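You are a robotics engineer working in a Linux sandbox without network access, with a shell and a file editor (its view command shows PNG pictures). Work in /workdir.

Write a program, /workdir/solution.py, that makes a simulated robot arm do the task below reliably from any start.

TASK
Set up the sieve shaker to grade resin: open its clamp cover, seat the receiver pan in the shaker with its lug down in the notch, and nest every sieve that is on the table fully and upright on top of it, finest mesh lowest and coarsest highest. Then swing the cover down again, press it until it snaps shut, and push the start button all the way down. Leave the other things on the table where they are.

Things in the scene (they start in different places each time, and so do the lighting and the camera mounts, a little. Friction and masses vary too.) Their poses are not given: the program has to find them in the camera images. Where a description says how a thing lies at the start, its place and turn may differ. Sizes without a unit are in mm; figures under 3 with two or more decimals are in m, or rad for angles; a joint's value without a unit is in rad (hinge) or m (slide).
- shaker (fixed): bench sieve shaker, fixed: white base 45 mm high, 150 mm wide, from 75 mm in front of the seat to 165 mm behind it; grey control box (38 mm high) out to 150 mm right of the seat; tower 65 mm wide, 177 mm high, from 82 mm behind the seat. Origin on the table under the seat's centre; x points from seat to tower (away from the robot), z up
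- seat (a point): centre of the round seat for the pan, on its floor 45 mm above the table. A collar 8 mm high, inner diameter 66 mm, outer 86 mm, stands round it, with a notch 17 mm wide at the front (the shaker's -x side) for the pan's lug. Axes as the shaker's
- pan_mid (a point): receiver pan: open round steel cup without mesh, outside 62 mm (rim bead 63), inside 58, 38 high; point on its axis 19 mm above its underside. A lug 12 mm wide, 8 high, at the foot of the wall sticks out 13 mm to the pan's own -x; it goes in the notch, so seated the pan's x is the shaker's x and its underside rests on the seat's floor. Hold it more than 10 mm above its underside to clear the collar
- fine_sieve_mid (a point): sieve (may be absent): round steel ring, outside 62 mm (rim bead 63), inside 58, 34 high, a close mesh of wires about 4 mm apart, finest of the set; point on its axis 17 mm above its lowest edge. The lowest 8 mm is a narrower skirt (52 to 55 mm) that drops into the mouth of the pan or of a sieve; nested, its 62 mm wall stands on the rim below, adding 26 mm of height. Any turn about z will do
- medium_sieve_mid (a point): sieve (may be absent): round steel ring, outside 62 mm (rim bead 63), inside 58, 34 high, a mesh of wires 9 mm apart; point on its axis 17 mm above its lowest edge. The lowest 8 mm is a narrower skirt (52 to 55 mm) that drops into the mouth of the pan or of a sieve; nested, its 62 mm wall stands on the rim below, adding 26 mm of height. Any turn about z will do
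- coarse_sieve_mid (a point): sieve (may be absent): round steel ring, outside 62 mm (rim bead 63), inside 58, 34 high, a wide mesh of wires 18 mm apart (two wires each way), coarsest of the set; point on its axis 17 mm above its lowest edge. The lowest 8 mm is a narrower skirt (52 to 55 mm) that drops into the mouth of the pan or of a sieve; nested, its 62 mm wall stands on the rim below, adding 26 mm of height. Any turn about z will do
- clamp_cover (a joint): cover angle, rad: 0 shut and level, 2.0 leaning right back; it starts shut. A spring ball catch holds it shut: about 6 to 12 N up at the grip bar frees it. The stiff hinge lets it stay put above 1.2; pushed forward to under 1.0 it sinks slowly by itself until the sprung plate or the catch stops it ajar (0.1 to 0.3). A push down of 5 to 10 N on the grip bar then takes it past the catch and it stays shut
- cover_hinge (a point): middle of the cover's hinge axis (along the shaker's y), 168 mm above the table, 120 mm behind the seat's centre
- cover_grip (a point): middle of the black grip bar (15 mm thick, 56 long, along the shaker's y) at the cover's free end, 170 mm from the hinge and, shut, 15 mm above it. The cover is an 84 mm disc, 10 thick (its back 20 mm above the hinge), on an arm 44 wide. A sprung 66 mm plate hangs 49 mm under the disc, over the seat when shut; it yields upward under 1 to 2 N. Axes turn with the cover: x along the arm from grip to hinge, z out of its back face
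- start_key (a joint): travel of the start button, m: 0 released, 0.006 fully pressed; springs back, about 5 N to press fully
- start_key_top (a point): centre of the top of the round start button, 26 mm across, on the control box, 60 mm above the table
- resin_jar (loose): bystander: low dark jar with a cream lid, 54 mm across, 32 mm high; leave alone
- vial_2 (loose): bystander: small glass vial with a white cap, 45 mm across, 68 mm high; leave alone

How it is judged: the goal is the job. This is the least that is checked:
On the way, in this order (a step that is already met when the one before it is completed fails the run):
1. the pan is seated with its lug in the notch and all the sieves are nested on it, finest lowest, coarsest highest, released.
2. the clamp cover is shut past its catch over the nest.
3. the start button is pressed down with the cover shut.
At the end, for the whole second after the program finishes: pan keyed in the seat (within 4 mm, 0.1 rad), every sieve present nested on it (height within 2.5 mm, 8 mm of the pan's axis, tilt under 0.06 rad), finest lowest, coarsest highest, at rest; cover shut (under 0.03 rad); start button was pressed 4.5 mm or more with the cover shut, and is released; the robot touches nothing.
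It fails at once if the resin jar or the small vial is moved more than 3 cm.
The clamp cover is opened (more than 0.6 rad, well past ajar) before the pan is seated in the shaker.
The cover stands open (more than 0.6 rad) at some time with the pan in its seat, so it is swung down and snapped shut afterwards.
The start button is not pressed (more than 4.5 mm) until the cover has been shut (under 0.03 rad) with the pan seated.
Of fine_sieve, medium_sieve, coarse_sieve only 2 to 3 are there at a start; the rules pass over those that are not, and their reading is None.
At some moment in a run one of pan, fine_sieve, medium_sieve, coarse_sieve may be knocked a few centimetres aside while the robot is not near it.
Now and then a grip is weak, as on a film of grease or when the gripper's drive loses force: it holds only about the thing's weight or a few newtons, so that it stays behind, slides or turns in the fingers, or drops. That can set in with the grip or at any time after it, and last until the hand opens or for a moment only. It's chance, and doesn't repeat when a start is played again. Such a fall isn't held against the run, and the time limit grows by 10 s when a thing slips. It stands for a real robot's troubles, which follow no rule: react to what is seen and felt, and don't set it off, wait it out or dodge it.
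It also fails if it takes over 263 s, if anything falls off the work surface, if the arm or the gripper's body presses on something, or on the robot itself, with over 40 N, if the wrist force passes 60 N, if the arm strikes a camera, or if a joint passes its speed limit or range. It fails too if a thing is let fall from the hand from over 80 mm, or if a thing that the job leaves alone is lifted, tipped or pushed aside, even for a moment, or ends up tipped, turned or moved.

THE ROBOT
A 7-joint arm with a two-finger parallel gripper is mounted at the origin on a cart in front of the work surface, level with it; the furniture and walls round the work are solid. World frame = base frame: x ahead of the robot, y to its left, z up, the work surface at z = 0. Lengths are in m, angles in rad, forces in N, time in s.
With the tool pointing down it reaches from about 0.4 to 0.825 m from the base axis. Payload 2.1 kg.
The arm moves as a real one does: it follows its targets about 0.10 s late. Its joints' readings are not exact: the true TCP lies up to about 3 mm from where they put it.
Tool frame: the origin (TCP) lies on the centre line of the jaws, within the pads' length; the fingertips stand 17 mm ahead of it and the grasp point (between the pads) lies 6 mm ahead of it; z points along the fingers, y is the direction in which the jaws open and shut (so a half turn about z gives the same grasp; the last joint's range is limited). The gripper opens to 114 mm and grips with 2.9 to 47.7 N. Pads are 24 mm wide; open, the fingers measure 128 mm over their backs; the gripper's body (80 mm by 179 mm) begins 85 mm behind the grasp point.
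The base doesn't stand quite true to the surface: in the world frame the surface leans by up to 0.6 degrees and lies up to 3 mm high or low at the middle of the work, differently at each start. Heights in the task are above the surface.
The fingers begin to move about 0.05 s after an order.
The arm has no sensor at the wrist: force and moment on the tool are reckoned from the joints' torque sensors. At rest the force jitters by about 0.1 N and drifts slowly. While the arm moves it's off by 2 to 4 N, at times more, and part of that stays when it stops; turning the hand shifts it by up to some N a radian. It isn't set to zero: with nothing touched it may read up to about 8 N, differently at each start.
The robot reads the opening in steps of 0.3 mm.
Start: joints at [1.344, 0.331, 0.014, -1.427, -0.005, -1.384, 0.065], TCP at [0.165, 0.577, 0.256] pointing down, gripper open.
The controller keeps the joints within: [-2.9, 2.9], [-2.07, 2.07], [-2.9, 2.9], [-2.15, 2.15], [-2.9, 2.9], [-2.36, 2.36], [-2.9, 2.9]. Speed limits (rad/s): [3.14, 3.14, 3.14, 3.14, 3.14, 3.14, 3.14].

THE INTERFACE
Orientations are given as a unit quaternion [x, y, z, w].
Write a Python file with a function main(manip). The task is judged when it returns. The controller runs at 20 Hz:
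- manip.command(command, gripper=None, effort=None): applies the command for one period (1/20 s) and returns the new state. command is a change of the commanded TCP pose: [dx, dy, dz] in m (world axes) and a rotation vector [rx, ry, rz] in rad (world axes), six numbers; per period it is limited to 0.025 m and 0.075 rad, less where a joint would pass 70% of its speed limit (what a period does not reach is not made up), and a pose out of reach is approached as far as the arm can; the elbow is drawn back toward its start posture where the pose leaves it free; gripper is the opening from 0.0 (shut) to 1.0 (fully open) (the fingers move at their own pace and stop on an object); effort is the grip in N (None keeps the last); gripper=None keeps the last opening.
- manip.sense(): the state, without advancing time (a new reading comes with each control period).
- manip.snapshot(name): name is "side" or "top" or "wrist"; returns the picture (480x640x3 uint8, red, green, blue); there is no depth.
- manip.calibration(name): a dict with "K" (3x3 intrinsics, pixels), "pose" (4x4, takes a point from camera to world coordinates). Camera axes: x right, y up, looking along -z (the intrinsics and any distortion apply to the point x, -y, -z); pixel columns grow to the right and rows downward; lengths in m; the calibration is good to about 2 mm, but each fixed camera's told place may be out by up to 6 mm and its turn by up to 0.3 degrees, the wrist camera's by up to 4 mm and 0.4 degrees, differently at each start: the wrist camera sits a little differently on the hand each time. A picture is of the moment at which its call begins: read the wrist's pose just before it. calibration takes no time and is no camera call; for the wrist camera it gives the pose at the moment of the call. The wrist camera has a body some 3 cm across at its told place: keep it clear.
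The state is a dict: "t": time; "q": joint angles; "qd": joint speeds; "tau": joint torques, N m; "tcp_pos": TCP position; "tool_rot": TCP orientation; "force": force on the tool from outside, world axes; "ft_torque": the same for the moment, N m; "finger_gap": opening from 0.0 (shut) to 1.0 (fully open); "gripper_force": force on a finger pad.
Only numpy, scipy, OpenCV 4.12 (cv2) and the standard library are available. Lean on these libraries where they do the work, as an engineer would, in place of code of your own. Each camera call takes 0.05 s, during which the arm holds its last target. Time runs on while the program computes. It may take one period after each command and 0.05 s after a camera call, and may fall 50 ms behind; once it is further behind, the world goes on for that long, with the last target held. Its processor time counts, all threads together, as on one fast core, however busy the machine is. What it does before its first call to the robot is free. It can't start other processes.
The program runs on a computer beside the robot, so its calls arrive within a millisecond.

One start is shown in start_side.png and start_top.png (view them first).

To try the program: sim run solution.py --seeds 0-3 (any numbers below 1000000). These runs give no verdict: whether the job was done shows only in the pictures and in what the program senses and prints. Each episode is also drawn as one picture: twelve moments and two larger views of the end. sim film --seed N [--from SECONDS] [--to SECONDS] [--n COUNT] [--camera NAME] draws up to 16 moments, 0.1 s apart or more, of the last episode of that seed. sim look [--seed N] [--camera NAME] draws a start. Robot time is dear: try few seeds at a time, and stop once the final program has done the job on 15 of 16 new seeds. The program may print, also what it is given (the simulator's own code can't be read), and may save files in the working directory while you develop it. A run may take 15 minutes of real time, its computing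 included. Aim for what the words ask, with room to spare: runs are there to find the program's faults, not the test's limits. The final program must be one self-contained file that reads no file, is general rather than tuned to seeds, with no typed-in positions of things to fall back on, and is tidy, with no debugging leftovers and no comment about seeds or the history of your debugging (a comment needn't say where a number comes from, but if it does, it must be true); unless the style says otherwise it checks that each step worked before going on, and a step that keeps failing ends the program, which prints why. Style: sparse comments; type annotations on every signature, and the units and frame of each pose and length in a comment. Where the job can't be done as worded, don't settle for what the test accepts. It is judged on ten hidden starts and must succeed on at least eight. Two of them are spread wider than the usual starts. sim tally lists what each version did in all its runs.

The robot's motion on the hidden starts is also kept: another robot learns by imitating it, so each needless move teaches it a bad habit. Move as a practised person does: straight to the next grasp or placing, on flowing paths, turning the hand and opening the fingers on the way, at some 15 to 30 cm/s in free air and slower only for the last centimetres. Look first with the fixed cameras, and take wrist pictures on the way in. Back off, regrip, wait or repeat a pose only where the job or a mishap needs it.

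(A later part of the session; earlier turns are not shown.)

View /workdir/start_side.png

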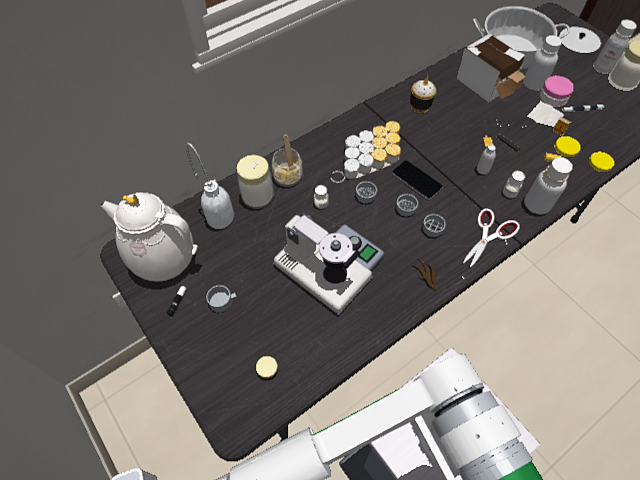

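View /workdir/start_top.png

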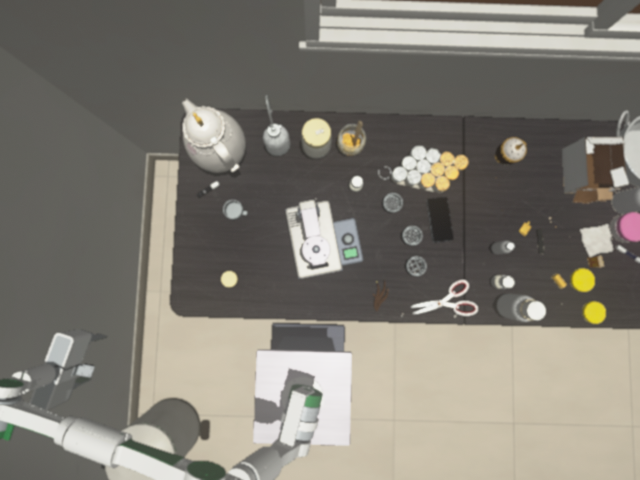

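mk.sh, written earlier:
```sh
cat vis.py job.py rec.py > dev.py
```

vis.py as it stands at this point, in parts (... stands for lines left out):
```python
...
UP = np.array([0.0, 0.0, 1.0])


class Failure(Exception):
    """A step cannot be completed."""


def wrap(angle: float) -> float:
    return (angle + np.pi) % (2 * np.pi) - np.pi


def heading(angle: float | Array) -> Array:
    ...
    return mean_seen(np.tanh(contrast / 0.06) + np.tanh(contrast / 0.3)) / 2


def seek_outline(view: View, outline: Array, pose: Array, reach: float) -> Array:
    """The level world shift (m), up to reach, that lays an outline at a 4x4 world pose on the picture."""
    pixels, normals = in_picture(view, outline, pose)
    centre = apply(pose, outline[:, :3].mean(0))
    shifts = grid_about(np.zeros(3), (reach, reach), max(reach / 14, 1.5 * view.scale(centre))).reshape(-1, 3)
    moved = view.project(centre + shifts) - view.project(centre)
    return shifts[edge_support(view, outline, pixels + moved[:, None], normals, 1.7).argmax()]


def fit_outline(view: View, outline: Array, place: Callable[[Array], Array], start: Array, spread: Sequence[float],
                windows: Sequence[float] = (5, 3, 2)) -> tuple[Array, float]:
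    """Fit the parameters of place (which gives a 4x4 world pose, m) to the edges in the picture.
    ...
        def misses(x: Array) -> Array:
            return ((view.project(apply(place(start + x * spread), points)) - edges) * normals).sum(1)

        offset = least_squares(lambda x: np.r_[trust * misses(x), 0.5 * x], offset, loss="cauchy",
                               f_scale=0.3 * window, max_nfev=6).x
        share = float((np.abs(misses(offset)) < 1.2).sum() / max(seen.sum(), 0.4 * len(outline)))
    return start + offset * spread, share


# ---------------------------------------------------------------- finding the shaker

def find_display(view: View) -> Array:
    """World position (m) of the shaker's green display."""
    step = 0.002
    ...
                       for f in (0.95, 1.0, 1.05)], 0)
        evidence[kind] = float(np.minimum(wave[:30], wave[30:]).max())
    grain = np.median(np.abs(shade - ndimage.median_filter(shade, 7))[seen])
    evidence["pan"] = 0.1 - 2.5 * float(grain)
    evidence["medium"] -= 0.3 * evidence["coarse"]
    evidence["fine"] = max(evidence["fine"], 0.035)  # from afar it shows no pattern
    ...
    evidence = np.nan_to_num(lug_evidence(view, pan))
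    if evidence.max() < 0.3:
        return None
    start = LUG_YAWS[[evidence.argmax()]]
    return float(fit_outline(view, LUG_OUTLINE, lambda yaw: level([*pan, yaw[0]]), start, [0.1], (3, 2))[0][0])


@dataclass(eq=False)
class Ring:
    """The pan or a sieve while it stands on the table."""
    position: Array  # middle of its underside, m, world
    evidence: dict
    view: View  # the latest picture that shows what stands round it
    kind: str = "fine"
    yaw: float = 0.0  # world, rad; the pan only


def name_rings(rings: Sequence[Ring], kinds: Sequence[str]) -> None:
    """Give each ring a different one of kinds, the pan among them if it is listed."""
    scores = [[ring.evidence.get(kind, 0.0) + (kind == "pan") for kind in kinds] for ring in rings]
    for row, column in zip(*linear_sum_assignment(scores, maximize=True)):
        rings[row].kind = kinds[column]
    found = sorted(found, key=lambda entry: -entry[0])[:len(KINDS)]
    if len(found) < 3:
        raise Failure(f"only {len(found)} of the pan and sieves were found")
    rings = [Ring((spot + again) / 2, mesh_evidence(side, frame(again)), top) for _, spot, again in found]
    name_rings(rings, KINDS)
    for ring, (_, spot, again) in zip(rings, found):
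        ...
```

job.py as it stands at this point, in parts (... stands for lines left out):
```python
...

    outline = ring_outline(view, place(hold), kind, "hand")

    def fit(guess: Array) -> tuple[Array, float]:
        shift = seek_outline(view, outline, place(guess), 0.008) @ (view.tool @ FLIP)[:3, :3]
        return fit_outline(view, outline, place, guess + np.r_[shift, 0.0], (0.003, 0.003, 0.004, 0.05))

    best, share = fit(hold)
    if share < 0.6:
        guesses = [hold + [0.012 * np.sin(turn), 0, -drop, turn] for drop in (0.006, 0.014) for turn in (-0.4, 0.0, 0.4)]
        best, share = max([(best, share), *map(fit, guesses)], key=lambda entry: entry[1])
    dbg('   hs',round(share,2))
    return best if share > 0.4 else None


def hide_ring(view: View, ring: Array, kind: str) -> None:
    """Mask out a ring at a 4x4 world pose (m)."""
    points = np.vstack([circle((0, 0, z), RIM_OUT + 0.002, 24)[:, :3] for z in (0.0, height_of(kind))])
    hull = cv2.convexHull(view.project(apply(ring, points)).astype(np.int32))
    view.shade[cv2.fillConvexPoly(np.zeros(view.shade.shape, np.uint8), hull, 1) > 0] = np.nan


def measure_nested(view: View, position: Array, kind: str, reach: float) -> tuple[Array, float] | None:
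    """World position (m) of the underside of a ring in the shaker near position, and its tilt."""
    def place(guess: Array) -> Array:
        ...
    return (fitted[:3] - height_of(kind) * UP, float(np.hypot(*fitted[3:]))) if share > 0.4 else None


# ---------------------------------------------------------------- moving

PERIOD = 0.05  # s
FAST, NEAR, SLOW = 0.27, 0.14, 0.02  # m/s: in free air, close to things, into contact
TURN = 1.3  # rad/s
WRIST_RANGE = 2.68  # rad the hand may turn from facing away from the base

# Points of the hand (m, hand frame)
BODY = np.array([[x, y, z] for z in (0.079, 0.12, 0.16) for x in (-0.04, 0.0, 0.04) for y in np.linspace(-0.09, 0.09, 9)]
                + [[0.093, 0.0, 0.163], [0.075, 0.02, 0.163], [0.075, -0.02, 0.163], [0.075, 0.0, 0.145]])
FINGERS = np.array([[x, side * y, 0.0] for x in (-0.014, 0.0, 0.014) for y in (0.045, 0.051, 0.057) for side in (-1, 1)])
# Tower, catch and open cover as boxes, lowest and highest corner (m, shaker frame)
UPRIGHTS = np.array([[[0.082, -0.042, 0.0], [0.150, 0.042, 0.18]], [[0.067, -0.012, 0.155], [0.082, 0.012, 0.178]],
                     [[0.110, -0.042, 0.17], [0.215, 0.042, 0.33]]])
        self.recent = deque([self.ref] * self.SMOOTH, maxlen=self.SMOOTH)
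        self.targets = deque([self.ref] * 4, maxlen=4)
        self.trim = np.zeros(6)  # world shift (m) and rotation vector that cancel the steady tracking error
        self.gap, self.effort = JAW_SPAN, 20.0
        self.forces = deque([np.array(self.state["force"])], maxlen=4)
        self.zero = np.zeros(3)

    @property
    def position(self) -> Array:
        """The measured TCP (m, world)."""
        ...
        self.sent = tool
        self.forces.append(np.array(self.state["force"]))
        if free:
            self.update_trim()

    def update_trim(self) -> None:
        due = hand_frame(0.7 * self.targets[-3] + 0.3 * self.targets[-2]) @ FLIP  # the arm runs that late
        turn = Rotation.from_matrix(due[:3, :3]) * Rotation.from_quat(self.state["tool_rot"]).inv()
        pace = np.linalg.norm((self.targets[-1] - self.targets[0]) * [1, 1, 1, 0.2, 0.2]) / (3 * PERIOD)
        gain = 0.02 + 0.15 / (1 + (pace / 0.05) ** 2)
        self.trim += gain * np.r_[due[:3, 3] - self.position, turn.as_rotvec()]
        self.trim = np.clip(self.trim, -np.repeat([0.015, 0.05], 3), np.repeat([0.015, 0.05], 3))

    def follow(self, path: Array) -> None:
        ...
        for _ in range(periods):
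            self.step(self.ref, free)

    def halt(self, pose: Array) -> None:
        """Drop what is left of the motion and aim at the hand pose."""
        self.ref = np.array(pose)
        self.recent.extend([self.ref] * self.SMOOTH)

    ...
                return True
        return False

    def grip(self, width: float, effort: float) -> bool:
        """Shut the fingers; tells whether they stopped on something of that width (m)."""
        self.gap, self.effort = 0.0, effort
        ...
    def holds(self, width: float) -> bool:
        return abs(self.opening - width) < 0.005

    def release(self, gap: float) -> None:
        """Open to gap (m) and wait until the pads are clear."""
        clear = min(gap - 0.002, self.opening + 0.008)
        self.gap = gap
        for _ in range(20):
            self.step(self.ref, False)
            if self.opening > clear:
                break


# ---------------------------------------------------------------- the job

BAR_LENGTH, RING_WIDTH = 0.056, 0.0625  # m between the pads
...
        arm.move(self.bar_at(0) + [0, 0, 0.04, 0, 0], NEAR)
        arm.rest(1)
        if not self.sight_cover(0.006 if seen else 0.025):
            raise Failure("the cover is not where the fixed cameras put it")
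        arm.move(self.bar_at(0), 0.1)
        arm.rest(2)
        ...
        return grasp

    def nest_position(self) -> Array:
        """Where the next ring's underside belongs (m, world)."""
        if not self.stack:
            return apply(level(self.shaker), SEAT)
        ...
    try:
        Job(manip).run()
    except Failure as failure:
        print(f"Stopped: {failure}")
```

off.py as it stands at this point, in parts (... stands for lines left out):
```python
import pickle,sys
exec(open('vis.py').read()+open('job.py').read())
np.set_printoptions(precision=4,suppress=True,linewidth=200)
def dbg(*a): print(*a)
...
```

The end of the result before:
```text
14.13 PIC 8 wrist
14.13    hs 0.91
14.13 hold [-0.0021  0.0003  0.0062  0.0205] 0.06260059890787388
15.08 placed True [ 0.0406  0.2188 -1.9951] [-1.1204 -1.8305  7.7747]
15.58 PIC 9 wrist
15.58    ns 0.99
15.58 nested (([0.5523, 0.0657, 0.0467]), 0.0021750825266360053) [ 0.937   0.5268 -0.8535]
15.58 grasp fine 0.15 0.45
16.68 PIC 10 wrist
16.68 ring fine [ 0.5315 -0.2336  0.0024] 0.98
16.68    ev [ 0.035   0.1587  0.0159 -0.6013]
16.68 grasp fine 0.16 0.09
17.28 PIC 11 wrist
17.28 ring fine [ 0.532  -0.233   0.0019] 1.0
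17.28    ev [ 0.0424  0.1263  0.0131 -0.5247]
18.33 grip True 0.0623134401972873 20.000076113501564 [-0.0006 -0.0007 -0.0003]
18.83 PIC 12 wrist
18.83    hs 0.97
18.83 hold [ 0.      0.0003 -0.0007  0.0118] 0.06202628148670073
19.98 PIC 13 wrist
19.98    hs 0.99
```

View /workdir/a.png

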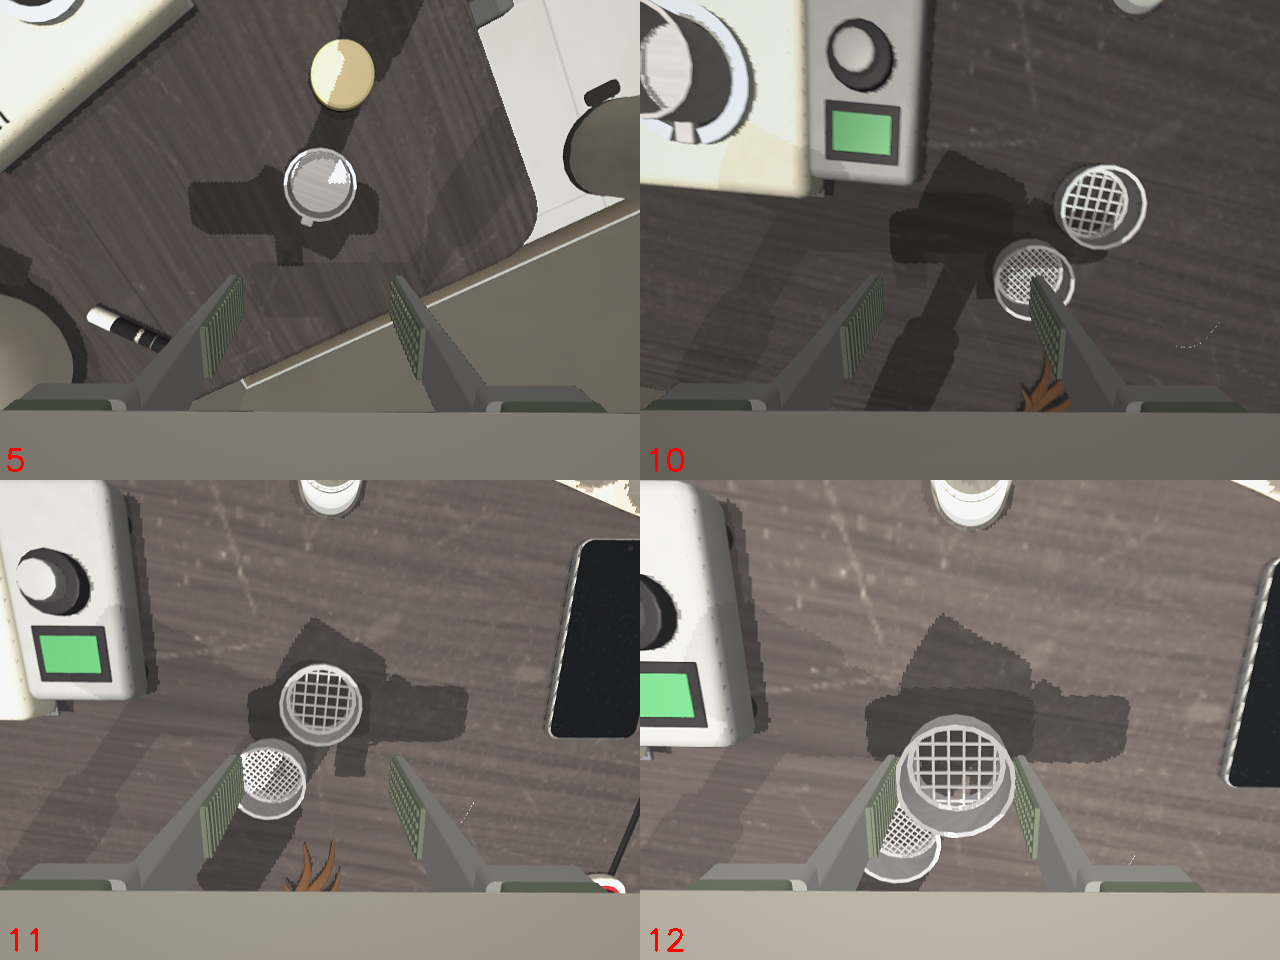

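```bash
cd /workdir; python3 - <<'E'
s=open('vis.py').read()
def rep(a,b,c=1):
    global s
    assert s.count(a)>=1,a
    s=s.replace(a,b)
rep('''        offset = least_squares(lambda x: np.r_[trust * misses(x), 0.5 * x], offset, loss="cauchy",
                               f_scale=0.3 * window, max_nfev=6).x
''','''        def residuals(x: Array) -> Array:
            miss, soft = trust * misses(x), 0.3 * window  # a Cauchy loss on the edges, a plain one on the prior
            return np.r_[np.sign(miss) * soft * np.sqrt(np.log1p((miss / soft) ** 2)), 0.5 * x]

        offset = least_squares(residuals, offset, max_nfev=6).x
''')
rep('''class Failure(Exception):
    """A step cannot be completed."""
''','''class Failure(Exception):
    """The job cannot go on."""


class Mishap(Exception):
    """A step went wrong and can be tried again."""
''')
rep('''def find_display(view''','''def cover_angle(view: View, shaker: Array) -> float | None:
    """The cover's angle from a wrist picture taken from above; shaker is [x, y, z, yaw] in the world (m, rad)."""
    def place(guess: Array) -> Array:
        return level(shaker + [*guess[1:], 0, 0]) @ swung(guess[0])

    def support(angle: float) -> float:
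        return float(edge_support(view, COVER_OUTLINE, *in_picture(view, COVER_OUTLINE, place([angle, 0, 0])), 1.7))

    start = max(np.arange(0.0, 0.8, 0.02), key=support)
    fitted, share = fit_outline(view, COVER_OUTLINE, place, np.array([start, 0, 0]), (0.1, 0.001, 0.001))
    dbg('   ca', fitted, share)
    if share > 0.7:
        return float(fitted[0])

    # Further open its back is out of sight: look for the black ends of the bar.
    angles = np.arange(0.5, 2.01, 0.01)
    centres = np.array([apply(level(shaker) @ swung(angle), BAR) for angle in angles])[:, None]
    along = heading(shaker[3] + np.pi / 2)
    across = np.cross(centres - view.eye, along)
    across /= np.linalg.norm(across, axis=-1, keepdims=True)

    def shade(spots: Sequence[tuple[float, float]]) -> Array:
        return view.at(np.hstack([centres + side * y * along + x * across for x, y in spots for side in (-1, 1)]))

    inside = shade([(x, y) for x in (-0.004, 0.0, 0.004) for y in (0.022, 0.025)])
    around = shade([(-0.003, 0.033), (0.003, 0.033), (-0.011, 0.025), (0.011, 0.025)])
    contrast = np.nan_to_num(mean_seen(np.tanh((around - inside.max(1, keepdims=True)) / 0.4), share=1.0))
    contrast = ndimage.gaussian_filter1d(contrast, 1.5)
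    dbg('   bar', angles[contrast.argmax()], contrast.max(), contrast[np.abs(angles-angles[contrast.argmax()])>.12].max())
    return float(angles[contrast.argmax()]) if contrast.max() > 0.3 else None


def find_display(view''')
i=s.index("def seek_outline");j=s.index("def fit_outline")
s=s[:i]+'''def seek_outline(view: View, outline: Array, pose: Array, reach: float, steps: int = 14) -> Array:
    """The level world shift (m), up to reach, that lays an outline at a 4x4 world pose on the picture."""
    pixels, normals = in_picture(view, outline, pose)
    centre = apply(pose, outline[:, :3].mean(0))
    shifts = grid_about(np.zeros(3), (reach, reach), max(reach / steps, 1.5 * view.scale(centre))).reshape(-1, 3)
    moved = view.project(centre + shifts) - view.project(centre)
    return shifts[edge_support(view, outline, pixels + moved[:, None], normals, 1.7).argmax()]


'''+s[j:]
rep(", reach: float, steps: int = 14)",", reach: float)");rep("reach / steps","reach / 14")
rep('''    evidence["pan"] = 0.1 - 2.5 * float(grain)''','''    evidence["pan"] = max(0.1 - 2.5 * float(grain), 0.0)''')
rep('''    start = LUG_YAWS[[evidence.argmax()]]
    return float(fit_outline(view, LUG_OUTLINE, lambda yaw: level([*pan, yaw[0]]), start, [0.1], (3, 2))[0][0])
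''','''    start = LUG_YAWS[[evidence.argmax()]]
    yaw, share = fit_outline(view, LUG_OUTLINE, lambda guess: level([*pan, guess[0]]), start, [0.1], (3, 2))
    dbg('   lugfit', start, yaw, evidence.max(), share)
    return float(yaw[0]) if share > 0.4 else None
''')
i=s.index("@dataclass");j=s.index("def name_rings")
s=s[:i]+'''@dataclass(eq=False)
class Ring:
    """The pan or a sieve."""
    position: Array  # middle of its underside, m, world
    home: Array  # where it first stood, m, world
    evidence: dict
    view: View  # the latest picture that shows what stands round it
    kind: str = "fine"
    yaw: float = 0.0  # world, rad; the pan only
    astray: bool = False  # it lies on the shaker, out of place


'''+s[j:]
rep("Ring((spot + again) / 2, mesh_evidence(side, frame(again)), top) for _, spot, again in found]","Ring((spot + again) / 2, (spot + again) / 2, mesh_evidence(side, frame(again)), top)\n             for _, spot, again in found]")
s+='''def update_rings(view: View, rings: Sequence[Ring], centre: Array, reach: float) -> list[Ring]:
    """Match what stands on the table within reach (m) of centre (m, world) to rings; returns those seen."""
    sightings = []
    for spot in spot_rings(view, centre, (reach, reach), 0.002, 0.6)[:5]:
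        position, share = fit_standing(view, spot, "fine", 0.005)
        evidence = mesh_evidence(view, frame(position)) if share > 0.6 else {}
        if evidence and max(evidence, key=evidence.get) == "pan":
            position, share = fit_standing(view, spot, "pan", 0.005)
        dbg('  sight', position, round(share, 2), np.array(list(evidence.values())))
        if evidence and share > 0.72 and abs(position[2]) < 0.016:
            sightings.append((position, evidence))
    if not sightings:
        return []

    def cost(ring: Ring, position: Array, evidence: dict) -> float:
        moved = np.linalg.norm((position - ring.position)[:2])
        return min(moved / 0.03, 1.0) + moved / (2 * reach + 0.1) + (max(evidence, key=evidence.get) != ring.kind)

    costs = np.array([[min(cost(ring, *sighting), 2.0) for sighting in sightings] for ring in rings])
    seen = []
    for row, column in zip(*linear_sum_assignment(costs)):
        if costs[row, column] < 2.0:
            ring = rings[row]
            ring.position, ring.evidence = sightings[column]
            ring.view, ring.astray = view, False
            seen.append(ring)
    return seen


def fit_rim(view: View, start: Array, kind: str, slack: float) -> tuple[Array, float, float]:
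    """A ring off the table, from its rim: underside (m, world) were it upright, its tilt and the share found.

    start is a guess at the underside; slack scales how far from it and from upright the ring may be."""
    def place(guess: Array) -> Array:
        return frame(guess[:3], Rotation.from_rotvec([*guess[3:], 0.0])) @ frame(-height_of(kind) * UP)

    fitted, share = fit_outline(view, ring_outline(view, frame(start), kind, "nest"), place,
                                np.r_[start + height_of(kind) * UP, 0.0, 0.0],
                                slack * np.array([0.002, 0.002, 0.002, 0.02, 0.02]), (2.5 * slack ** 0.5, 2, 1.5))
    return fitted[:3] - height_of(kind) * UP, float(np.hypot(*fitted[3:])), share


def measure_nested(view: View, expected: Array, kind: str) -> Array | None:
    """World position (m) of a ring's underside if it sits upright in the shaker at expected, else None."""
    sought = expected + seek_outline(view, ring_outline(view, frame(expected), kind, "nest"), frame(expected), 0.006)
    position, tilt, share = max((fit_rim(view, start, kind, 1.0) for start in (expected, sought)), key=lambda fit: fit[2])
    miss = position - expected
    dbg('   nest', miss * 1e3, round(tilt, 3), round(share, 2))
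    return position if share > 0.7 and tilt < 0.05 and abs(miss[2]) < 0.003 and np.hypot(*miss[:2]) < 0.007 else None


def find_astray(view: View, centre: Array, kind: str, top: float, known: Sequence[Array]) -> Array | None:
    """Underside (m, world) of a ring lying on something near centre, no higher than top (m, world z).

    Rims at the known places (m, world) are passed over."""
    fits = []
    for z in np.arange(0.005, top + 0.016, 0.012):
        for tile in grid_about((*centre[:2], z), (0.06, 0.06), 0.06).reshape(-1, 3):
            outline = ring_outline(view, frame(tile), kind, "nest")
            start = tile + seek_outline(view, outline, frame(tile), 0.03)
            fits.append((float(edge_support(view, outline, *in_picture(view, outline, frame(start)), 1.7)), start))
    best, best_share = None, 0.7
    for _, start in sorted(fits, key=lambda fit: -fit[0])[:14]:
        position, tilt, share = fit_rim(view, start, kind, 4.0)
        mouth = position + height_of(kind) * UP
        dbg('   astray', position, round(tilt, 2), round(share, 2), round(_, 2))
        if share > best_share and tilt < 0.6 and all(np.linalg.norm(mouth - rim) > 0.012 for rim in known):
            best, best_share = position, share
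    return best


'''
open('vis.py','w').write(s)

s=open('job.py').read()
i=s.index("    def fit(guess");j=s.index("def hide_ring")
s=s[:i]+'''    def fit(guess: Array) -> tuple[Array, float]:
        return fit_outline(view, outline, place, guess, (0.003, 0.003, 0.004, 0.05), (3, 2, 1.5))

    def sought(guess: Array) -> Array:
        return guess + np.r_[seek_outline(view, outline, place(guess), 0.008) @ (view.tool @ FLIP)[:3, :3], 0.0]

    fits = [fit(hold)]
    if fits[0][1] < 0.85:
        fits.append(fit(sought(hold)))
    if max(share for _, share in fits) < 0.75:
        fits += [fit(sought(hold + [0.012 * np.sin(turn), 0, -drop, turn]))
                 for drop in (0.005, 0.013) for turn in (-0.3, 0.0, 0.3)]
    best, share = max(fits, key=lambda entry: entry[1])
    dbg('hold', best, round(share, 2), len(fits))
    return best if share > 0.65 else None


'''+s[j:]
i=s.index("def measure_nested");j=s.index("# ---------------------------------------------------------------- moving")
s=s[:i]+s[j:]
i=s.index("# Tower, catch");j=s.index("def timed")
s=s[:i]+'''# Parts of the shaker as boxes, lowest and highest corner (m, shaker frame)
UPRIGHTS = np.array([[[0.082, -0.042, 0.0], [0.150, 0.042, 0.180]],  # tower
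                     [[0.067, -0.012, 0.155], [0.082, 0.012, 0.178]],  # catch
                     [[0.110, -0.042, 0.170], [0.215, 0.042, 0.330]]])  # open cover
LOW_PARTS = np.array([[[-0.075, -0.075, 0.0], [0.165, 0.075, 0.045]],  # base
                      [[-0.062, -0.150, 0.0], [0.090, -0.075, 0.038]],  # control box
                      [BUTTON - [0.015, 0.015, 0.02], BUTTON + [0.015, 0.015, 0.0]]])


def clearance(poses: Array, shaker: Array, boxes: Array = UPRIGHTS) -> Array:
    """Distance (m) from the hand at each hand pose to boxes (m, shaker frame)."""
    turns = Rotation.from_euler("ZY", poses[:, 3:] * [1, -1]).as_matrix()
    points = np.vstack([BODY, FINGERS - TIP * UP, FINGERS + 0.03 * UP]) @ turns.transpose(0, 2, 1) + poses[:, None, :3]
    points = apply(np.linalg.inv(level(shaker)), points)[:, :, None]
    return np.linalg.norm(points - np.clip(points, boxes[:, 0], boxes[:, 1]), axis=-1).min((1, 2))


def occupied(view: View, points: Array) -> Array:
    """Whether something brighter than the table shows at these world points (m)."""
    table = view.at(grid_about(points.mean((0, 1)) * [1, 1, 0], (0.12, 0.12), 0.01))
    table = table[np.isfinite(table)]
    return np.nan_to_num(view.at(points) - (np.percentile(table, 35) if table.size else np.nan)) > 0.35


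'''+s[j:]
rep('''        self.zero = np.zeros(3)
''','''        self.zero = np.zeros(3)
        self.carried: float | None = None  # width (m) of what the fingers should be holding
''')
rep('''            self.update_trim()
''','''            self.update_trim()
        if self.carried and self.opening < self.carried - 0.008:
            self.carried = None
            raise Mishap("it slipped out of the fingers")
''')
rep("np.clip(self.trim, -np.repeat([0.015, 0.05], 3), np.repeat([0.015, 0.05], 3))","np.clip(self.trim, -np.repeat([0.04, 0.2], 3), np.repeat([0.04, 0.2], 3))")
rep('''    def halt(self, pose: Array) -> None:
        """Drop what is left of the motion and aim at the hand pose."""
''','''    def halt(self, pose: Array) -> None:
        """Drop what is left of the motion and aim at this hand pose."""
''')
i=s.index("    def grip(self");j=s.index("    def release")
s=s[:i]+'''    def grip(self, width: float, give: Array = np.zeros(3)) -> None:
        """Shut the fingers on something of this width (m), yielding along give (unit vector, world) to centre on it."""
        self.tare()
        self.gap, self.effort = 0.0, GRIP
        for _ in range(30):
            pull = self.force @ give
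            if abs(pull) > 4:
                self.halt(self.targets[-1] + np.r_[np.clip(0.0001 * (pull - 4 * np.sign(pull)), -0.001, 0.001) * give, 0, 0])
            self.step(self.ref, self.opening > width + 0.012)
            if self.opening < width - 0.008:
                raise Mishap("the fingers shut on nothing")
            if self.opening < width + 0.003 and self.state["gripper_force"] > 0.7 * GRIP and abs(pull) < 7:
                self.carried = width
                return
        raise Mishap("the grip is weak" if self.opening < width + 0.003 else "the fingers did not shut")

'''+s[j:]
rep('''        self.gap = gap
''','''        self.gap, self.effort, self.carried = gap, GRIP, None
''')
rep("self.gap, self.effort = JAW_SPAN, 20.0","self.gap, self.effort = JAW_SPAN, GRIP")
rep("WRIST_RANGE =","GRIP, TIGHT = 20.0, 45.0  # N\nWRIST_RANGE =")
s=s[:s.index("# ---------------------------------------------------------------- the job")]
open('arm.py','w').write(s)
E
cat > job.py <<'E'
# ---------------------------------------------------------------- the job

BAR_LENGTH, RING_WIDTH = 0.056, 0.0625  # m between the pads
BAR_GAP, RING_GAP = 0.080, 0.082  # m, opening on the way in
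OPEN_ANGLE, OPEN_TILT = 1.92, 0.35  # rad: the open cover, and the hand's lean there, which saves reach
GRIP_HEIGHT = 0.034  # m, TCP above a ring's underside
LIFT = 0.085  # m, a carried ring's underside above the table
TRIES = 5


class Job:
    def __init__(self, manip: Any) -> None:
        self.arm = Arm(manip)
        self.top, self.side = self.arm.look("top"), self.arm.look("side")
        self.shaker = find_shaker(self.top, self.side)  # [x, y, z, yaw], m and rad, world
        self.cover = self.shaker  # the same, as the cover shows it
        self.rings = find_rings(self.top, self.side)  # not yet in the shaker
        self.stack: list[Ring] = []  # in the shaker, lowest first
        self.hold = np.zeros(4)  # how the carried ring sits in the hand, see held_frame
        self.bar_pose = np.zeros(5)  # hand pose at which the open cover was let go
        dbg('shaker', self.shaker, [(r.kind, r.position, round(r.yaw,2)) for r in self.rings])

    def run(self) -> None:
        self.open_cover()
        self.build_stack()
        self.shut_cover()
        self.press_start()

    def pose_at(self, point: Sequence[float], turn: float = 0.0, tilt: float = 0.0) -> Array:
        """Hand pose with the TCP at point (m, shaker frame), turned from the shaker's x."""
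        return np.r_[apply(level(self.shaker), point), self.shaker[3] + turn, tilt]

    def in_shaker(self, point: Array) -> Array:
        """A world point in the shaker frame (m)."""
        return apply(np.linalg.inv(level(self.shaker)), point)

    def route(self, end: Array) -> Array:
        """Path to the hand pose end, turning on the way and bent round the tower and the open cover."""
        corners = np.array([self.arm.ref, end])
        length = np.linalg.norm(end[:3] - self.arm.ref[:3])
        if self.arm.ref[2] > 0.33 > end[2]:  # from above the cover: get past it before sinking
            aside = corners[0] + (end - corners[0]) * [1, 1, 0, 1, 1] * min(0.8, 0.13 / np.hypot(*(end - corners[0])[:2]))
            corners = np.insert(corners, 1, aside, 0)
        poses = np.vstack([corners[0], timed(corners, FAST)])
        first, last = clearance(poses[[0, -1]], self.shaker)
        done = np.linspace(0, length, len(poses))
        wanted = np.minimum(0.02, np.minimum(first + 0.15 * done, last + 0.15 * done[::-1]) - 0.003)
        away = (poses[:, :3] - self.pose_at((0.15, 0, 0))[:3]) * [1, 1, 0]
        away = np.c_[away / (np.linalg.norm(away, axis=1, keepdims=True) + 1e-9), np.zeros((len(poses), 2))]
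        push = np.zeros(len(poses))
        for _ in range(15):
            short = wanted - clearance(poses + push[:, None] * away, self.shaker)
            if short.max() <= 0:
                break
            push += np.where(short > 0, short + 0.002, 0.0)
        eased = ndimage.uniform_filter1d(ndimage.maximum_filter1d(push, 9), 9)
        push = np.maximum(push, np.minimum(eased, np.minimum(done, done[::-1])))
        if push.max() > 0: dbg('push', push.max())
        return timed(poses + push[:, None] * away, FAST)

    # ---- the cover

    def bar_at(self, angle: float) -> Array:
        """Hand pose that holds the bar by its ends with the cover at angle."""
        point = apply(level(self.cover) @ swung(angle), BAR - [0.002, 0, 0])
        return backed_off(np.r_[point, self.cover[3], OPEN_TILT * angle / OPEN_ANGLE], 0.006)

    def sight_cover(self, reach: float) -> bool:
        fitted = refine(self.arm.look(), COVER_OUTLINE, self.shaker, reach, (0.005, 0.005, 0.005, 0.02))
        dbg('cover', fitted)
        if fitted is not None:
            self.shaker = self.cover = fitted
        return fitted is not None

    def swing(self, grasp: Array, start: float, end: float) -> None:
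        """Grip the bar at the hand pose grasp and turn the cover, yielding to all but the force along its arc."""
        arm = self.arm
        arm.move(grasp, 0.1)
        arm.rest(4)
        arm.grip(BAR_LENGTH, heading(self.cover[3] + np.pi / 2))
        offset = arm.ref - self.bar_at(start)
        angle, way = start, np.sign(end - start)
        while way * (end - angle) > 1e-6:
            rate = min(1.15, 0.25 + 4 * max(angle, 0.0))  # rad/s, slow at the catch
            angle += way * min(rate * PERIOD, abs(end - angle))
            reached = angle - way * 0.2 * rate
            along = (self.bar_at(reached + 0.01) - self.bar_at(reached))[:3]
            strain = arm.force - along * (arm.force @ along) / (along @ along)
            offset[:3] += 0.00008 * strain * max(0.0, 1 - 6 / (np.linalg.norm(strain) + 1e-9))
            arm.step(self.bar_at(angle) + offset, False)
            dbg('  sw', round(angle, 2), round(arm.opening, 4), arm.force, offset[:3] * 1e3)
            if np.linalg.norm(arm.force) > 35:
                raise Mishap("the cover is blocked")

    def regain_cover(self, mishap: Mishap) -> float:
        """Let go, watch from above until the cover is at rest and go back above its bar; returns its angle."""
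        arm = self.arm
        print(f"Cover: {mishap}")
        arm.halt(arm.targets[-2])
        arm.release(JAW_SPAN)
        arm.move(backed_off(arm.ref, 0.04), NEAR)
        ahead = max(self.in_shaker(arm.ref[:3])[0] - 0.06, 0.02)
        arm.move(self.pose_at((ahead, 0, 0.38), tilt=0.15), FAST)
        before = None
        for _ in range(30):
            arm.rest(8)
            angle = cover_angle(arm.look(), self.cover)
            dbg('angle', angle)
            if angle is not None and before is not None and abs(angle - before) < 0.015:
                arm.gap = BAR_GAP
                arm.move(backed_off(self.bar_at(angle), 0.042), FAST)
                return max(angle, 0.0)
            before = angle
        raise Failure("the cover cannot be made out")

    def open_cover(self) -> None:
        arm = self.arm
        arm.gap = BAR_GAP
        arm.move(self.pose_at((-0.08, 0.02, 0.275)), FAST)
        seen = self.sight_cover(0.025)
        arm.move(backed_off(self.bar_at(0), 0.04), 0.18)
        if not (self.sight_cover(0.006 if seen else 0.025) or seen):
            raise Failure("the cover is not where the fixed cameras put it")
        angle = 0.0
        for _ in range(TRIES):
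            try:
                self.swing(self.bar_at(angle), angle, OPEN_ANGLE)
                arm.rest(5, False)
            except Mishap as mishap:
                angle = self.regain_cover(mishap)
                continue
            self.bar_pose = arm.ref
            arm.release(BAR_GAP)
            arm.move(backed_off(self.bar_pose, 0.042), 0.18)
            return
        raise Failure("the cover does not open")

    def shut_cover(self) -> None:
        arm = self.arm
        arm.gap = BAR_GAP
        angle, grasp = OPEN_ANGLE, self.bar_pose
        above = backed_off(grasp, 0.042)
        if self.in_shaker(arm.ref[:3])[0] > 0.01 or np.hypot(*self.in_shaker(arm.ref[:3])[:2]) > 0.03:
            arm.follow(self.route(self.pose_at((0, 0, 0.22))))
        arm.move(np.r_[self.pose_at((0.05, 0, 0))[:2], above[2] + 0.005, above[3], 0.2], FAST)
        arm.move(above, FAST)
        for _ in range(TRIES):
            try:
                self.swing(grasp, angle, min(angle, 0.04))
                arm.press(self.bar_at(0)[2] - 0.010, 18, 0.03)
                dbg('shut', arm.position - self.bar_at(0)[:3], arm.force)
                arm.release(BAR_GAP)
                arm.move(backed_off(self.bar_at(0), 0.045), 0.18)
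                left = cover_angle(arm.look(), self.cover)
                if left is not None and left < 0.02:
                    return
                if left is None or left > 0.4:
                    raise Mishap("it is not shut")
                print("Cover: it stayed ajar")
                angle = left
            except Mishap as mishap:
                angle = self.regain_cover(mishap)
            grasp = self.bar_at(angle)
        raise Failure("the cover does not snap shut")

    # ---- the start button

    def press_start(self) -> None:
        """Press with the fingertips, the hand turned so that its body clears the cover."""
        arm = self.arm
        arm.gap = 0.0
        arm.move(self.pose_at((-0.03, -0.10, 0.24), -0.9), FAST)
        arm.move(self.pose_at(BUTTON + [0, 0, 0.14], -np.pi / 2), FAST)
        for _ in range(TRIES):
            arm.move(self.pose_at(BUTTON + [0, 0, 0.07], -np.pi / 2), FAST)
            fitted = refine(arm.look(), BUTTON_OUTLINE, self.shaker, 0.007, (0.003, 0.003, 0.0002, 0.0001))
            dbg('button', None if fitted is None else (fitted - self.shaker) * 1e3)
            touch = np.r_[apply(level(self.shaker if fitted is None else fitted), BUTTON + TIP * UP), arm.ref[3:]]
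            arm.move(backed_off(touch, 0.009), NEAR)
            arm.rest(2)
            arm.move(backed_off(touch, 0.006), SLOW)
            arm.tare()
            bottomed = arm.press(touch[2] - 0.016, 11)
            depth = touch[2] - arm.position[2]
            dbg('pressed', bottomed, depth, arm.force)
            arm.rest(2, False)
            arm.move(backed_off(touch, 0.04), NEAR)
            if bottomed and depth > 0.0:
                arm.rest(arm.SMOOTH)
                return
        raise Failure("the start button does not go down")

    # ---- pan and sieves

    def build_stack(self) -> None:
        setbacks = dict.fromkeys(KINDS, 0)
        while self.rings:
            ring = self.next_ring()
            try:
                grasp = self.fetch(ring)
                if grasp is not None:
                    self.deliver(ring, grasp)
                    continue
                reason = "it is not the mesh it seemed from afar"
            except Mishap as mishap:
                reason = str(mishap)
                dbg('MISHAP', reason)
                self.regain_ring(ring)
            print(f"{ring.kind.capitalize()}: {reason}")
            setbacks[ring.kind] += 1
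            if setbacks[ring.kind] > TRIES:
                raise Failure(f"giving up on the {ring.kind}: {reason}")

    def next_ring(self) -> Ring:
        name_rings(self.rings, [kind for kind in KINDS if all(ring.kind != kind for ring in self.stack)])
        ring = min(self.rings, key=lambda ring: KINDS.index(ring.kind))
        if self.stack and KINDS.index(ring.kind) < KINDS.index(self.stack[-1].kind):
            raise Failure("a sieve on the table is finer than one already nested")
        return ring

    def nest_position(self) -> Array:
        """Where the next ring's underside belongs (m, world)."""
        if not self.stack:
            return apply(level(self.shaker), SEAT)
        return self.stack[-1].position + (height_of(self.stack[-1].kind) - SKIRT) * UP

    def grasp_pose(self, ring: Ring, from_yaw: float) -> Array:
        """The hand pose for ring that has room and needs least turning, from from_yaw and on to the shaker."""
        radius, bearing = np.hypot(*ring.position[:2]), np.arctan2(ring.position[1], ring.position[0])
        yaws = bearing + np.linspace(-WRIST_RANGE, WRIST_RANGE, 108)
        facing_out = np.cos(yaws - bearing)
        lean = max(0.42 - radius - ring.position[2] / 2, 0.0) / 0.27  # too near the base to reach straight down
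        tilts = -np.minimum(lean * facing_out / np.maximum(facing_out ** 2, 0.25), 0.45)
        poses = np.c_[np.tile(ring.position + GRIP_HEIGHT * UP, (len(yaws), 1)), yaws, np.maximum(tilts, -0.45)]

        twist = wrap(yaws - ring.yaw) if ring.kind == "pan" and not ring.astray else np.zeros_like(yaws)
        cost = np.abs(yaws - from_yaw) + np.abs(yaws - twist - self.shaker[3]) + 40 * lean * (1 - np.abs(facing_out))
        cost += np.where(np.abs(twist) < MAX_TWIST, 1.5 * twist ** 2, 12.0)  # beyond it the pan needs a second grip
        stack = [[-0.033, -0.033, 0.0], [0.033, 0.033, self.in_shaker(self.nest_position())[2] + SKIRT]]
        room = clearance(poses, self.shaker, np.vstack([UPRIGHTS, LOW_PARTS, [stack]]))
        cost += 100 * np.maximum(0.025 - room, 0) + 3000 * np.maximum(0.006 - room, 0)
        turns = Rotation.from_euler("z", yaws).as_matrix().transpose(0, 2, 1)
        body = BODY * [1.1, 1.1, 1.0] @ turns + poses[:, None, :3]
        fingers = FINGERS @ turns + poses[:, None, :3] - 0.004 * UP
        cost += 6 * (occupied(self.top, body) & occupied(self.side, body)).mean(1)
        if not ring.astray:
            crowding = occupied(ring.view, fingers)
            cost += 6 * crowding.mean(1) + 30 * crowding[:, np.abs(FINGERS[:, 1]) < 0.055].mean(1)
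        dbg('grasp', ring.kind, round(yaws[cost.argmin()], 2), round(cost.min(), 2), round(room[cost.argmin()],3))
        return poses[cost.argmin()]

    def sight_ring(self, ring: Ring, reach: float) -> bool:
        """Update the rings within reach (m) of ring from a wrist picture; tells whether ring was seen well."""
        view = self.arm.look()
        if ring.astray:
            position, _, share = fit_rim(view, ring.position, ring.kind, 4.0)
            ring.position = position if share > 0.7 else ring.position
            return True
        if ring not in update_rings(view, self.rings, ring.position, reach):
            return False
        yaw = measure_pan_yaw(view, ring.position) if ring.kind == "pan" else ring.yaw
        ring.yaw = likely_pan_yaw([lug_evidence(view, ring.position)]) if yaw is None else yaw
        return yaw is not None

    def fetch(self, ring: Ring) -> Array | None:
        """Grip ring and return the hand pose; None if it turns out that another comes first."""
        arm = self.arm
        arm.gap = RING_GAP
        # The pan is approached from high on its lug's side, where the wall does not hide the lug.
        back, height = (0.055, 0.18) if ring.kind == "pan" else (0.02, 0.13)
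        height = max(height + ring.position[2], self.nest_position()[2] + 0.045)

        def viewpoint() -> Array:
            return np.r_[grasp[:2] - back * heading(grasp[3])[:2], height, grasp[3:]]

        grasp = self.grasp_pose(ring, arm.ref[3])
        arm.follow(self.route(viewpoint())[:-2])
        seen = self.sight_ring(ring, 0.11)
        for _ in range(3):
            if self.next_ring() is not ring:
                return None
            grasp = self.grasp_pose(ring, grasp[3])
            arm.follow(self.route(viewpoint()))
            arm.follow(arm.line_to(backed_off(grasp, 0.05), 0.18)[:4])
            before = np.r_[ring.position, ring.yaw]
            seen = self.sight_ring(ring, 0.03 if seen else 0.11)
            moved = np.linalg.norm((ring.position - before[:3])[:2]) > 0.015 or abs(wrap(ring.yaw - before[3])) > 0.2
            if seen and not moved and self.next_ring() is ring:
                break
        else:
            raise Mishap("it is not to be seen where it stood")
        grasp[:3] = ring.position + GRIP_HEIGHT * UP
        arm.move(backed_off(grasp, 0.045), 0.2)
        arm.move(backed_off(grasp, 0.03), NEAR)
        arm.tare()
        for ref in [*arm.line_to(grasp, 0.1), *[grasp] * 4]:
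            arm.step(ref)
            if arm.force[2] > 10:
                raise Mishap("a finger struck something")
        arm.grip(RING_WIDTH)
        return grasp

    def holding_at(self, ring: Ring, position: Array, yaw: float) -> Array:
        """Hand pose that holds the carried ring upright with its underside at position (m, world)."""
        pose = np.r_[0, 0, 0, yaw, np.clip(self.hold[3], -0.6, 0.6)]
        pose[:3] = position - (hand_frame(pose) @ held_frame(self.hold, ring.kind))[:3, 3]
        return pose

    def sight_hold(self, ring: Ring) -> View:
        """Update how ring sits in the hand and grip harder if it has moved; returns the picture."""
        view = self.arm.look()
        hold = measure_hold(view, self.hold, ring.kind)
        if hold is not None:
            if np.any(np.abs(hold - self.hold) > [0.005, 0.007, 0.004, 0.08]):
                self.arm.effort = TIGHT
            self.hold = hold
        return view

    def sight_nest(self, view: View, ring: Ring) -> bool:
        """Update the seat or the top of the stack from a picture with ring in the hand."""
        hide_ring(view, view.tool @ FLIP @ held_frame(self.hold, ring.kind), ring.kind)
        if self.stack:
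            position = measure_nested(view, self.stack[-1].position, self.stack[-1].kind)
            if position is not None:
                self.stack[-1].position = position
            return position is not None
        fitted = refine(view, seat_outline(view, self.shaker), self.shaker, 0.012, (0.004, 0.004, 0.003, 0.0001))
        dbg('seat', fitted, self.shaker)
        if fitted is not None:
            self.shaker = fitted
        return fitted is not None

    def deliver(self, ring: Ring, grasp: Array) -> None:
        """Carry the gripped ring to the shaker and leave it nested."""
        arm = self.arm
        is_pan = ring.kind == "pan"
        twist = wrap(grasp[3] - ring.yaw) if is_pan else np.clip(grasp[3] - self.shaker[3], -0.3, 0.3)
        self.hold = np.array([0.0, 0.0, height_of(ring.kind) - GRIP_HEIGHT, grasp[4]])

        def over_nest(height: float, turn: float = 0.0) -> Array:
            return self.holding_at(ring, self.nest_position() + height * UP, self.shaker[3] + twist + turn)

        def gate(side: float) -> Array:
            """A pose beside the nest from which the camera sees it past the ring."""
            return over_nest(0.035 if is_pan else 0.028) + np.r_[level(self.shaker)[:3, :3] @ [-0.05, 0.06 * side, 0], 0, 0]

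        lifted = max(ring.position[2] + 0.03, self.nest_position()[2] + 0.025) if ring.astray else LIFT
        arm.move(np.r_[grasp[:2], max(lifted, LIFT) + GRIP_HEIGHT, grasp[3:]], 0.2)
        self.sight_hold(ring)
        if arm.effort == TIGHT and not ring.astray:
            raise Mishap("it slides in the fingers")
        if not -0.08 < self.hold[3] < 0.35 or (is_pan and (ring.astray or abs(twist) > MAX_TWIST + 0.15)):
            if is_pan and not ring.astray and not grasp[4]:
                ring.yaw, twist = self.shaker[3], twist
            ring.position = ring.home
            raise Mishap("it needs a second grip")

        side = np.sign(self.in_shaker(ring.position)[1]) or 1.0
        arm.follow(self.route(gate(side)))
        arm.follow(arm.line_to(over_nest(0.024), NEAR)[:4])
        if not self.sight_nest(self.sight_hold(ring), ring):
            arm.move(gate(-side), NEAR)
            arm.rest(4)
            if not self.sight_nest(self.sight_hold(ring), ring):
                self.lose_nest(ring)

        for turn in (0.0, 0.07, -0.07, 0.15, -0.15) if is_pan else (0.0, 0.0):
            if not -0.08 < self.hold[3] < 0.35:
                break
            arm.move(over_nest(0.022, turn), NEAR)
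            arm.move(over_nest(0.014, turn), 0.04)
            self.sight_hold(ring)
            arm.move(over_nest(0.009, turn), 0.04)
            arm.tare()
            arm.press(over_nest(-0.004)[2], 6)
            dbg('placed', (arm.position - over_nest(0, turn)[:3]) * 1e3, arm.force)
            if arm.position[2] < over_nest(0.0035)[2]:
                arm.release(RING_GAP)
                arm.move(np.r_[arm.ref[:2], self.nest_position()[2] + 0.07, arm.ref[3:]], 0.18)
                if not self.take_as_nested(ring, arm.look()):
                    raise Mishap("it does not sit right")
                return
            arm.move(over_nest(0.022, turn), NEAR)
        ring.position = ring.home
        raise Mishap("it does not go in")

    def lose_nest(self, ring: Ring) -> None:
        """The top of the stack has gone: put the carried ring back and start over with that one."""
        if not self.stack:
            raise Failure("the seat cannot be made out")
        self.set_down(ring, ring.home)
        lost = self.stack.pop()
        self.rings.append(lost)
        self.arm.follow(self.route(self.pose_at((-0.05, 0, 0.25))))
        self.regain_ring(lost)
        raise Mishap("the stack was disturbed")

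    def take_as_nested(self, ring: Ring, view: View) -> bool:
        position = measure_nested(view, self.nest_position(), ring.kind)
        if position is not None:
            ring.position, ring.astray = position, False
            self.rings.remove(ring)
            self.stack.append(ring)
        return position is not None

    def set_down(self, ring: Ring, spot: Array) -> None:
        """Stand the carried ring on the table at spot (m, world) and let go."""
        arm = self.arm
        yaw = arm.ref[3]
        if np.linalg.norm((spot - arm.ref[:3])[:2]) > 0.03:
            yaw = self.grasp_pose(Ring(spot, spot, {}, self.top), yaw)[3]
            above = self.holding_at(ring, spot + LIFT * UP, yaw)
            arm.move(np.r_[arm.ref[:2], max(arm.ref[2], above[2]), arm.ref[3:]], NEAR)
            arm.follow(self.route(np.r_[above[:2], max(arm.ref[2], above[2]), above[3:]]))
        arm.move(self.holding_at(ring, spot + 0.02 * UP, yaw), NEAR)
        arm.move(self.holding_at(ring, spot + 0.012 * UP, yaw), 0.04)
        arm.tare()
        arm.press(self.holding_at(ring, spot - 0.008 * UP, yaw)[2], 6, 0.03)
        arm.release(RING_GAP)
        ring.position, ring.astray = spot, False

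    def regain_ring(self, ring: Ring) -> None:
        """After a mishap: empty the hand, then find where ring has got to."""
        arm = self.arm
        if arm.carried:
            try:
                self.set_down(ring, ring.position)
            except Mishap as mishap:
                print(f"{ring.kind.capitalize()}: {mishap}")
        spot = arm.position * [1, 1, 0]
        arm.halt(arm.targets[-2])
        arm.release(RING_GAP)
        by_shaker = clearance(np.r_[spot + 0.05 * UP, 0, 0][None], self.shaker, LOW_PARTS)[0] < 0.08
        rim = self.nest_position()[2] + SKIRT if by_shaker else 0.0
        arm.move(np.r_[arm.ref[:2], max(arm.ref[2], rim + 0.09, 0.12), arm.ref[3:]], 0.2)
        ring.position = spot
        for rise, reach in ((0.0, 0.11), (0.06, 0.2), (0.12, 0.35)):
            if rise:
                arm.follow(self.route(np.r_[spot[:2] - 0.6 * rise * heading(arm.ref[3])[:2], max(rim, 0.1) + 0.06 + rise,
                                            arm.ref[3], 0.0]))
            arm.rest(5)
            view = arm.look()
            if by_shaker and self.take_as_nested(ring, view):
                return
            if ring in update_rings(view, self.rings, spot, reach):
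                return
            if by_shaker and rise:
                known = [other.position + height_of(other.kind) * UP for other in self.stack + self.rings if other is not ring]
                position = find_astray(view, spot, ring.kind, rim, known)
                if position is not None:
                    ring.position, ring.astray = position, True
                    return
        raise Failure(f"the {ring.kind} is not to be found standing upright")


def main(manip: Any) -> None:
    try:
        Job(manip).run()
    except Failure as failure:
        print(f"Stopped: {failure}")
E
python3 - <<'E'
s=open('job.py').read()
s=s.replace('''            if is_pan and not ring.astray and not grasp[4]:
                ring.yaw, twist = self.shaker[3], twist
''','')
s=s.replace("TRIES = 5","MAX_TWIST = 0.5  # rad the hand may be turned from the shaker's x when it seats the pan\nTRIES = 5")
open('job.py','w').write(s)
s=open('arm.py').read()
s=s.replace('''FLIP =''','''def backed_off(pose: Array, distance: float) -> Array:
    """The hand pose drawn back along the fingers by distance (m)."""
    return pose + np.r_[distance * hand_frame(pose)[:3, 2], 0.0, 0.0]


FLIP =''',1)
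open('arm.py','w').write(s)
E
echo "cat vis.py arm.py job.py rec.py > dev.py" > mk.sh; sed -i "s/open('vis.py').read()+/open('vis.py').read()+open('arm.py').read()+/" off.py
cat > t4.py <<'E'
exec(open('off.py').read())
import re,time
_d=dbg
for n in range(8):
    log,P=pics(n);txt=open(f'd/r{n}.txt').read()
    arr=lambda s:np.array(s.split(),float)
    cov=arr(re.findall(r'cover \[(.*?)\]',txt)[-1]);seat=arr(re.findall(r'seat \[(.*?)\]',txt)[-1])
    print('==',n);t=time.time();cover_angle(View(*P[-2]),cov);t=time.time()-t
    f=refine(View(*P[-1]),BUTTON_OUTLINE,seat,.007,(.003,.003,.0002,.0001));print('btn',None if f is None else (f-seat)[:3]@level(seat)[:3,:3]*1e3,t)
    pan=arr(re.findall(r'ring pan \[(.*?)\]',txt)[-1])
    for i in (4,5): measure_pan_yaw(View(*P[i]),pan)
    h=np.array([0,0,.004,0])
    for i in (6,7,8): h=measure_hold(View(*P[i]),h,'pan')
    measure_nested(View(*P[9]),apply(level(seat),SEAT),'pan')
    t=time.time();update_rings(View(*P[4]),[Ring(pan,pan,{},None,'pan')],pan,.11);print(time.time()-t)
E
python3 t4.py
```

```text
== 0
   ca [ 0.0504 -0.0006  0.0001] 0.8617021276595744
btn [1.433  0.8428 0.003 ] 0.04042387008666992
   lugfit [0.7679] [0.7805] 0.7560775279998779 1.0
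   lugfit [0.8029] [0.7902] 0.9775662422180176 0.9523809523809523
hold [ 0.0002 -0.0021  0.0046  0.0116] 1.0 1
hold [ 0.0002 -0.0021  0.0045  0.013 ] 0.99 1
hold [ 0.0002 -0.0021  0.0045  0.0099] 0.99 1
   nest [ 0.1331 -1.2744  0.5416] 0.009 0.98
  sight [0.542  0.2811 0.0073] 1.0 [0.035  0.0014 0.0027 0.0967]
0.07918405532836914
== 1
   ca [ 0.0019  0.     -0.0001] 0.925531914893617
btn [ 5.3105  0.4901 -0.0545] 0.03701186180114746
   lugfit [-1.4661] [-1.4788] 0.8028050661087036 1.0
   lugfit [-1.501] [-1.4828] 0.850548505783081 0.9523809523809523
hold [-0.0001  0.0017  0.005   0.0161] 1.0 1
hold [-0.0001  0.0019  0.0051  0.0154] 1.0 1
hold [-0.0002  0.0019  0.0049  0.0154] 1.0 1
   nest [-1.2084 -0.4201 -1.0177] 0.007 0.98
  sight [ 0.5988 -0.2164  0.0004] 0.94 [0.0393 0.1326 0.0157 0.    ]
  sight [ 0.5053 -0.3233  0.0008] 0.94 [0.035  0.0015 0.0038 0.0814]
0.0843343734741211
== 2
   ca [ 0.001  -0.0002  0.0003] 0.9148936170212766
btn [ 2.4837  2.7664 -0.0548] 0.02834153175354004
   lugfit [1.117] [1.1269] 0.5677053928375244 0.9523809523809523
hold [ 0.0006 -0.0015  0.0057  0.0085] 1.0 1
hold [ 0.0005 -0.0016  0.0058  0.0082] 1.0 1
hold [ 0.0005 -0.0017  0.0057  0.006 ] 0.98 1
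   nest [ 0.1409 -1.287   0.1462] 0.008 1.0
  sight [ 0.5493 -0.2659 -0.0028] 1.0 [0.035  0.0033 0.0167 0.0904]
  sight [ 0.6338 -0.3231 -0.0027] 1.0 [0.0371 0.1285 0.0156 0.    ]
  sight [ 0.4548 -0.3662 -0.0037] 1.0 [0.035  0.0554 0.1208 0.    ]
0.1106569766998291
== 3
   ca [-0.009   0.     -0.0002] 0.8936170212765957
btn [ 0.1993 -0.9888  0.0016] 0.031182527542114258
   lugfit [-2.7227] [-2.7211] 1.0358936786651611 1.0
   lugfit [-2.6878] [-2.7154] 0.7322423458099365 0.9047619047619048
hold [-0.001  -0.0011  0.0057  0.037 ] 1.0 1
hold [-0.0014 -0.001   0.0058  0.0295] 0.97 1
hold [-0.0014 -0.001   0.0056  0.0297] 0.98 1
   nest [-0.3513  1.0272 -1.0771] 0.009 0.98
  sight [ 0.4889 -0.3454 -0.0012] 1.0 [0.035  0.0001 0.0001 0.0919]
0.04471540451049805
== 4
   ca [-0.0009 -0.     -0.0001] 0.9893617021276596
btn [-2.1392 -2.3343 -0.0309] 0.03534722328186035
   lugfit [-2.8623] [-2.86] 1.018937587738037 1.0
   lugfit [-2.8623] [-2.8524] 0.8459246158599854 0.9523809523809523
hold [-0.0012 -0.0009  0.0059  0.0196] 1.0 1
hold [-0.0013 -0.0011  0.006   0.0222] 1.0 1
hold [-0.0013 -0.0011  0.0061  0.0224] 0.97 1
   nest [ 0.5738 -0.932  -1.4002] 0.007 0.97
  sight [ 0.5418  0.2512 -0.0009] 1.0 [0.035  0.0008 0.0067 0.0905]
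0.04519915580749512
== 5
   ca [-0.0023 -0.0001  0.0002] 0.9893617021276596
btn None 0.03267049789428711
   lugfit [-0.9076] [-0.9176] 0.9915182590484619 1.0
   lugfit [-0.9076] [-0.9044] 0.7990102767944336 0.9523809523809523
hold [ 0.     -0.002   0.0044  0.0198] 1.0 1
hold [-0.     -0.002   0.0045  0.0187] 0.99 1
hold [-0.     -0.002   0.0044  0.0177] 0.98 1
   nest [ 0.597  -0.2017 -1.0259] 0.011 1.0
  sight [ 0.6544 -0.2946 -0.0039] 1.0 [0.035  0.0031 0.0061 0.0975]
  sight [ 0.7643 -0.3192 -0.0257] 0.45 []
  sight [ 0.7526 -0.3726 -0.0153] 0.32 []
0.08406829833984375
== 6
   ca [-0.0011  0.      0.    ] 0.9787234042553191
btn [-1.1727  1.7355 -0.0661] 0.04833078384399414
   lugfit [-0.5934] [-0.5866] 1.0068904558817546 1.0
   lugfit [-0.5934] [-0.5878] 0.9025301933288574 0.8571428571428571
hold [ 0.0006 -0.0021  0.0043  0.0265] 1.0 1
hold [ 0.0003 -0.0021  0.0043  0.0194] 1.0 1
hold [ 0.0003 -0.0021  0.0041  0.0177] 1.0 1
   nest [ 0.5908 -0.0158 -1.0594] 0.009 1.0
  sight [ 0.5524 -0.3511  0.0047] 0.99 [0.035  0.0004 0.0009 0.0927]
0.057100772857666016
== 7
   ca [0.0039 0.     0.0002] 0.925531914893617
btn [ 1.3463  0.0163 -0.0627] 0.03230595588684082
   lugfit [2.0246] [2.0358] 1.0322935581207275 1.0
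   lugfit [2.0595] [2.0407] 0.8932487964630127 1.0
hold [-0.0001  0.0002  0.0062  0.015 ] 0.99 1
hold [-0.0002  0.0001  0.0061  0.015 ] 0.96 1
hold [-0.0002  0.0001  0.006   0.0152] 1.0 1
   nest [ 0.3959 -1.7677 -1.751 ] 0.009 0.99
  sight [ 0.4099 -0.1712 -0.    ] 0.96 [0.035  0.0017 0.018  0.0874]
0.051589012145996094
```

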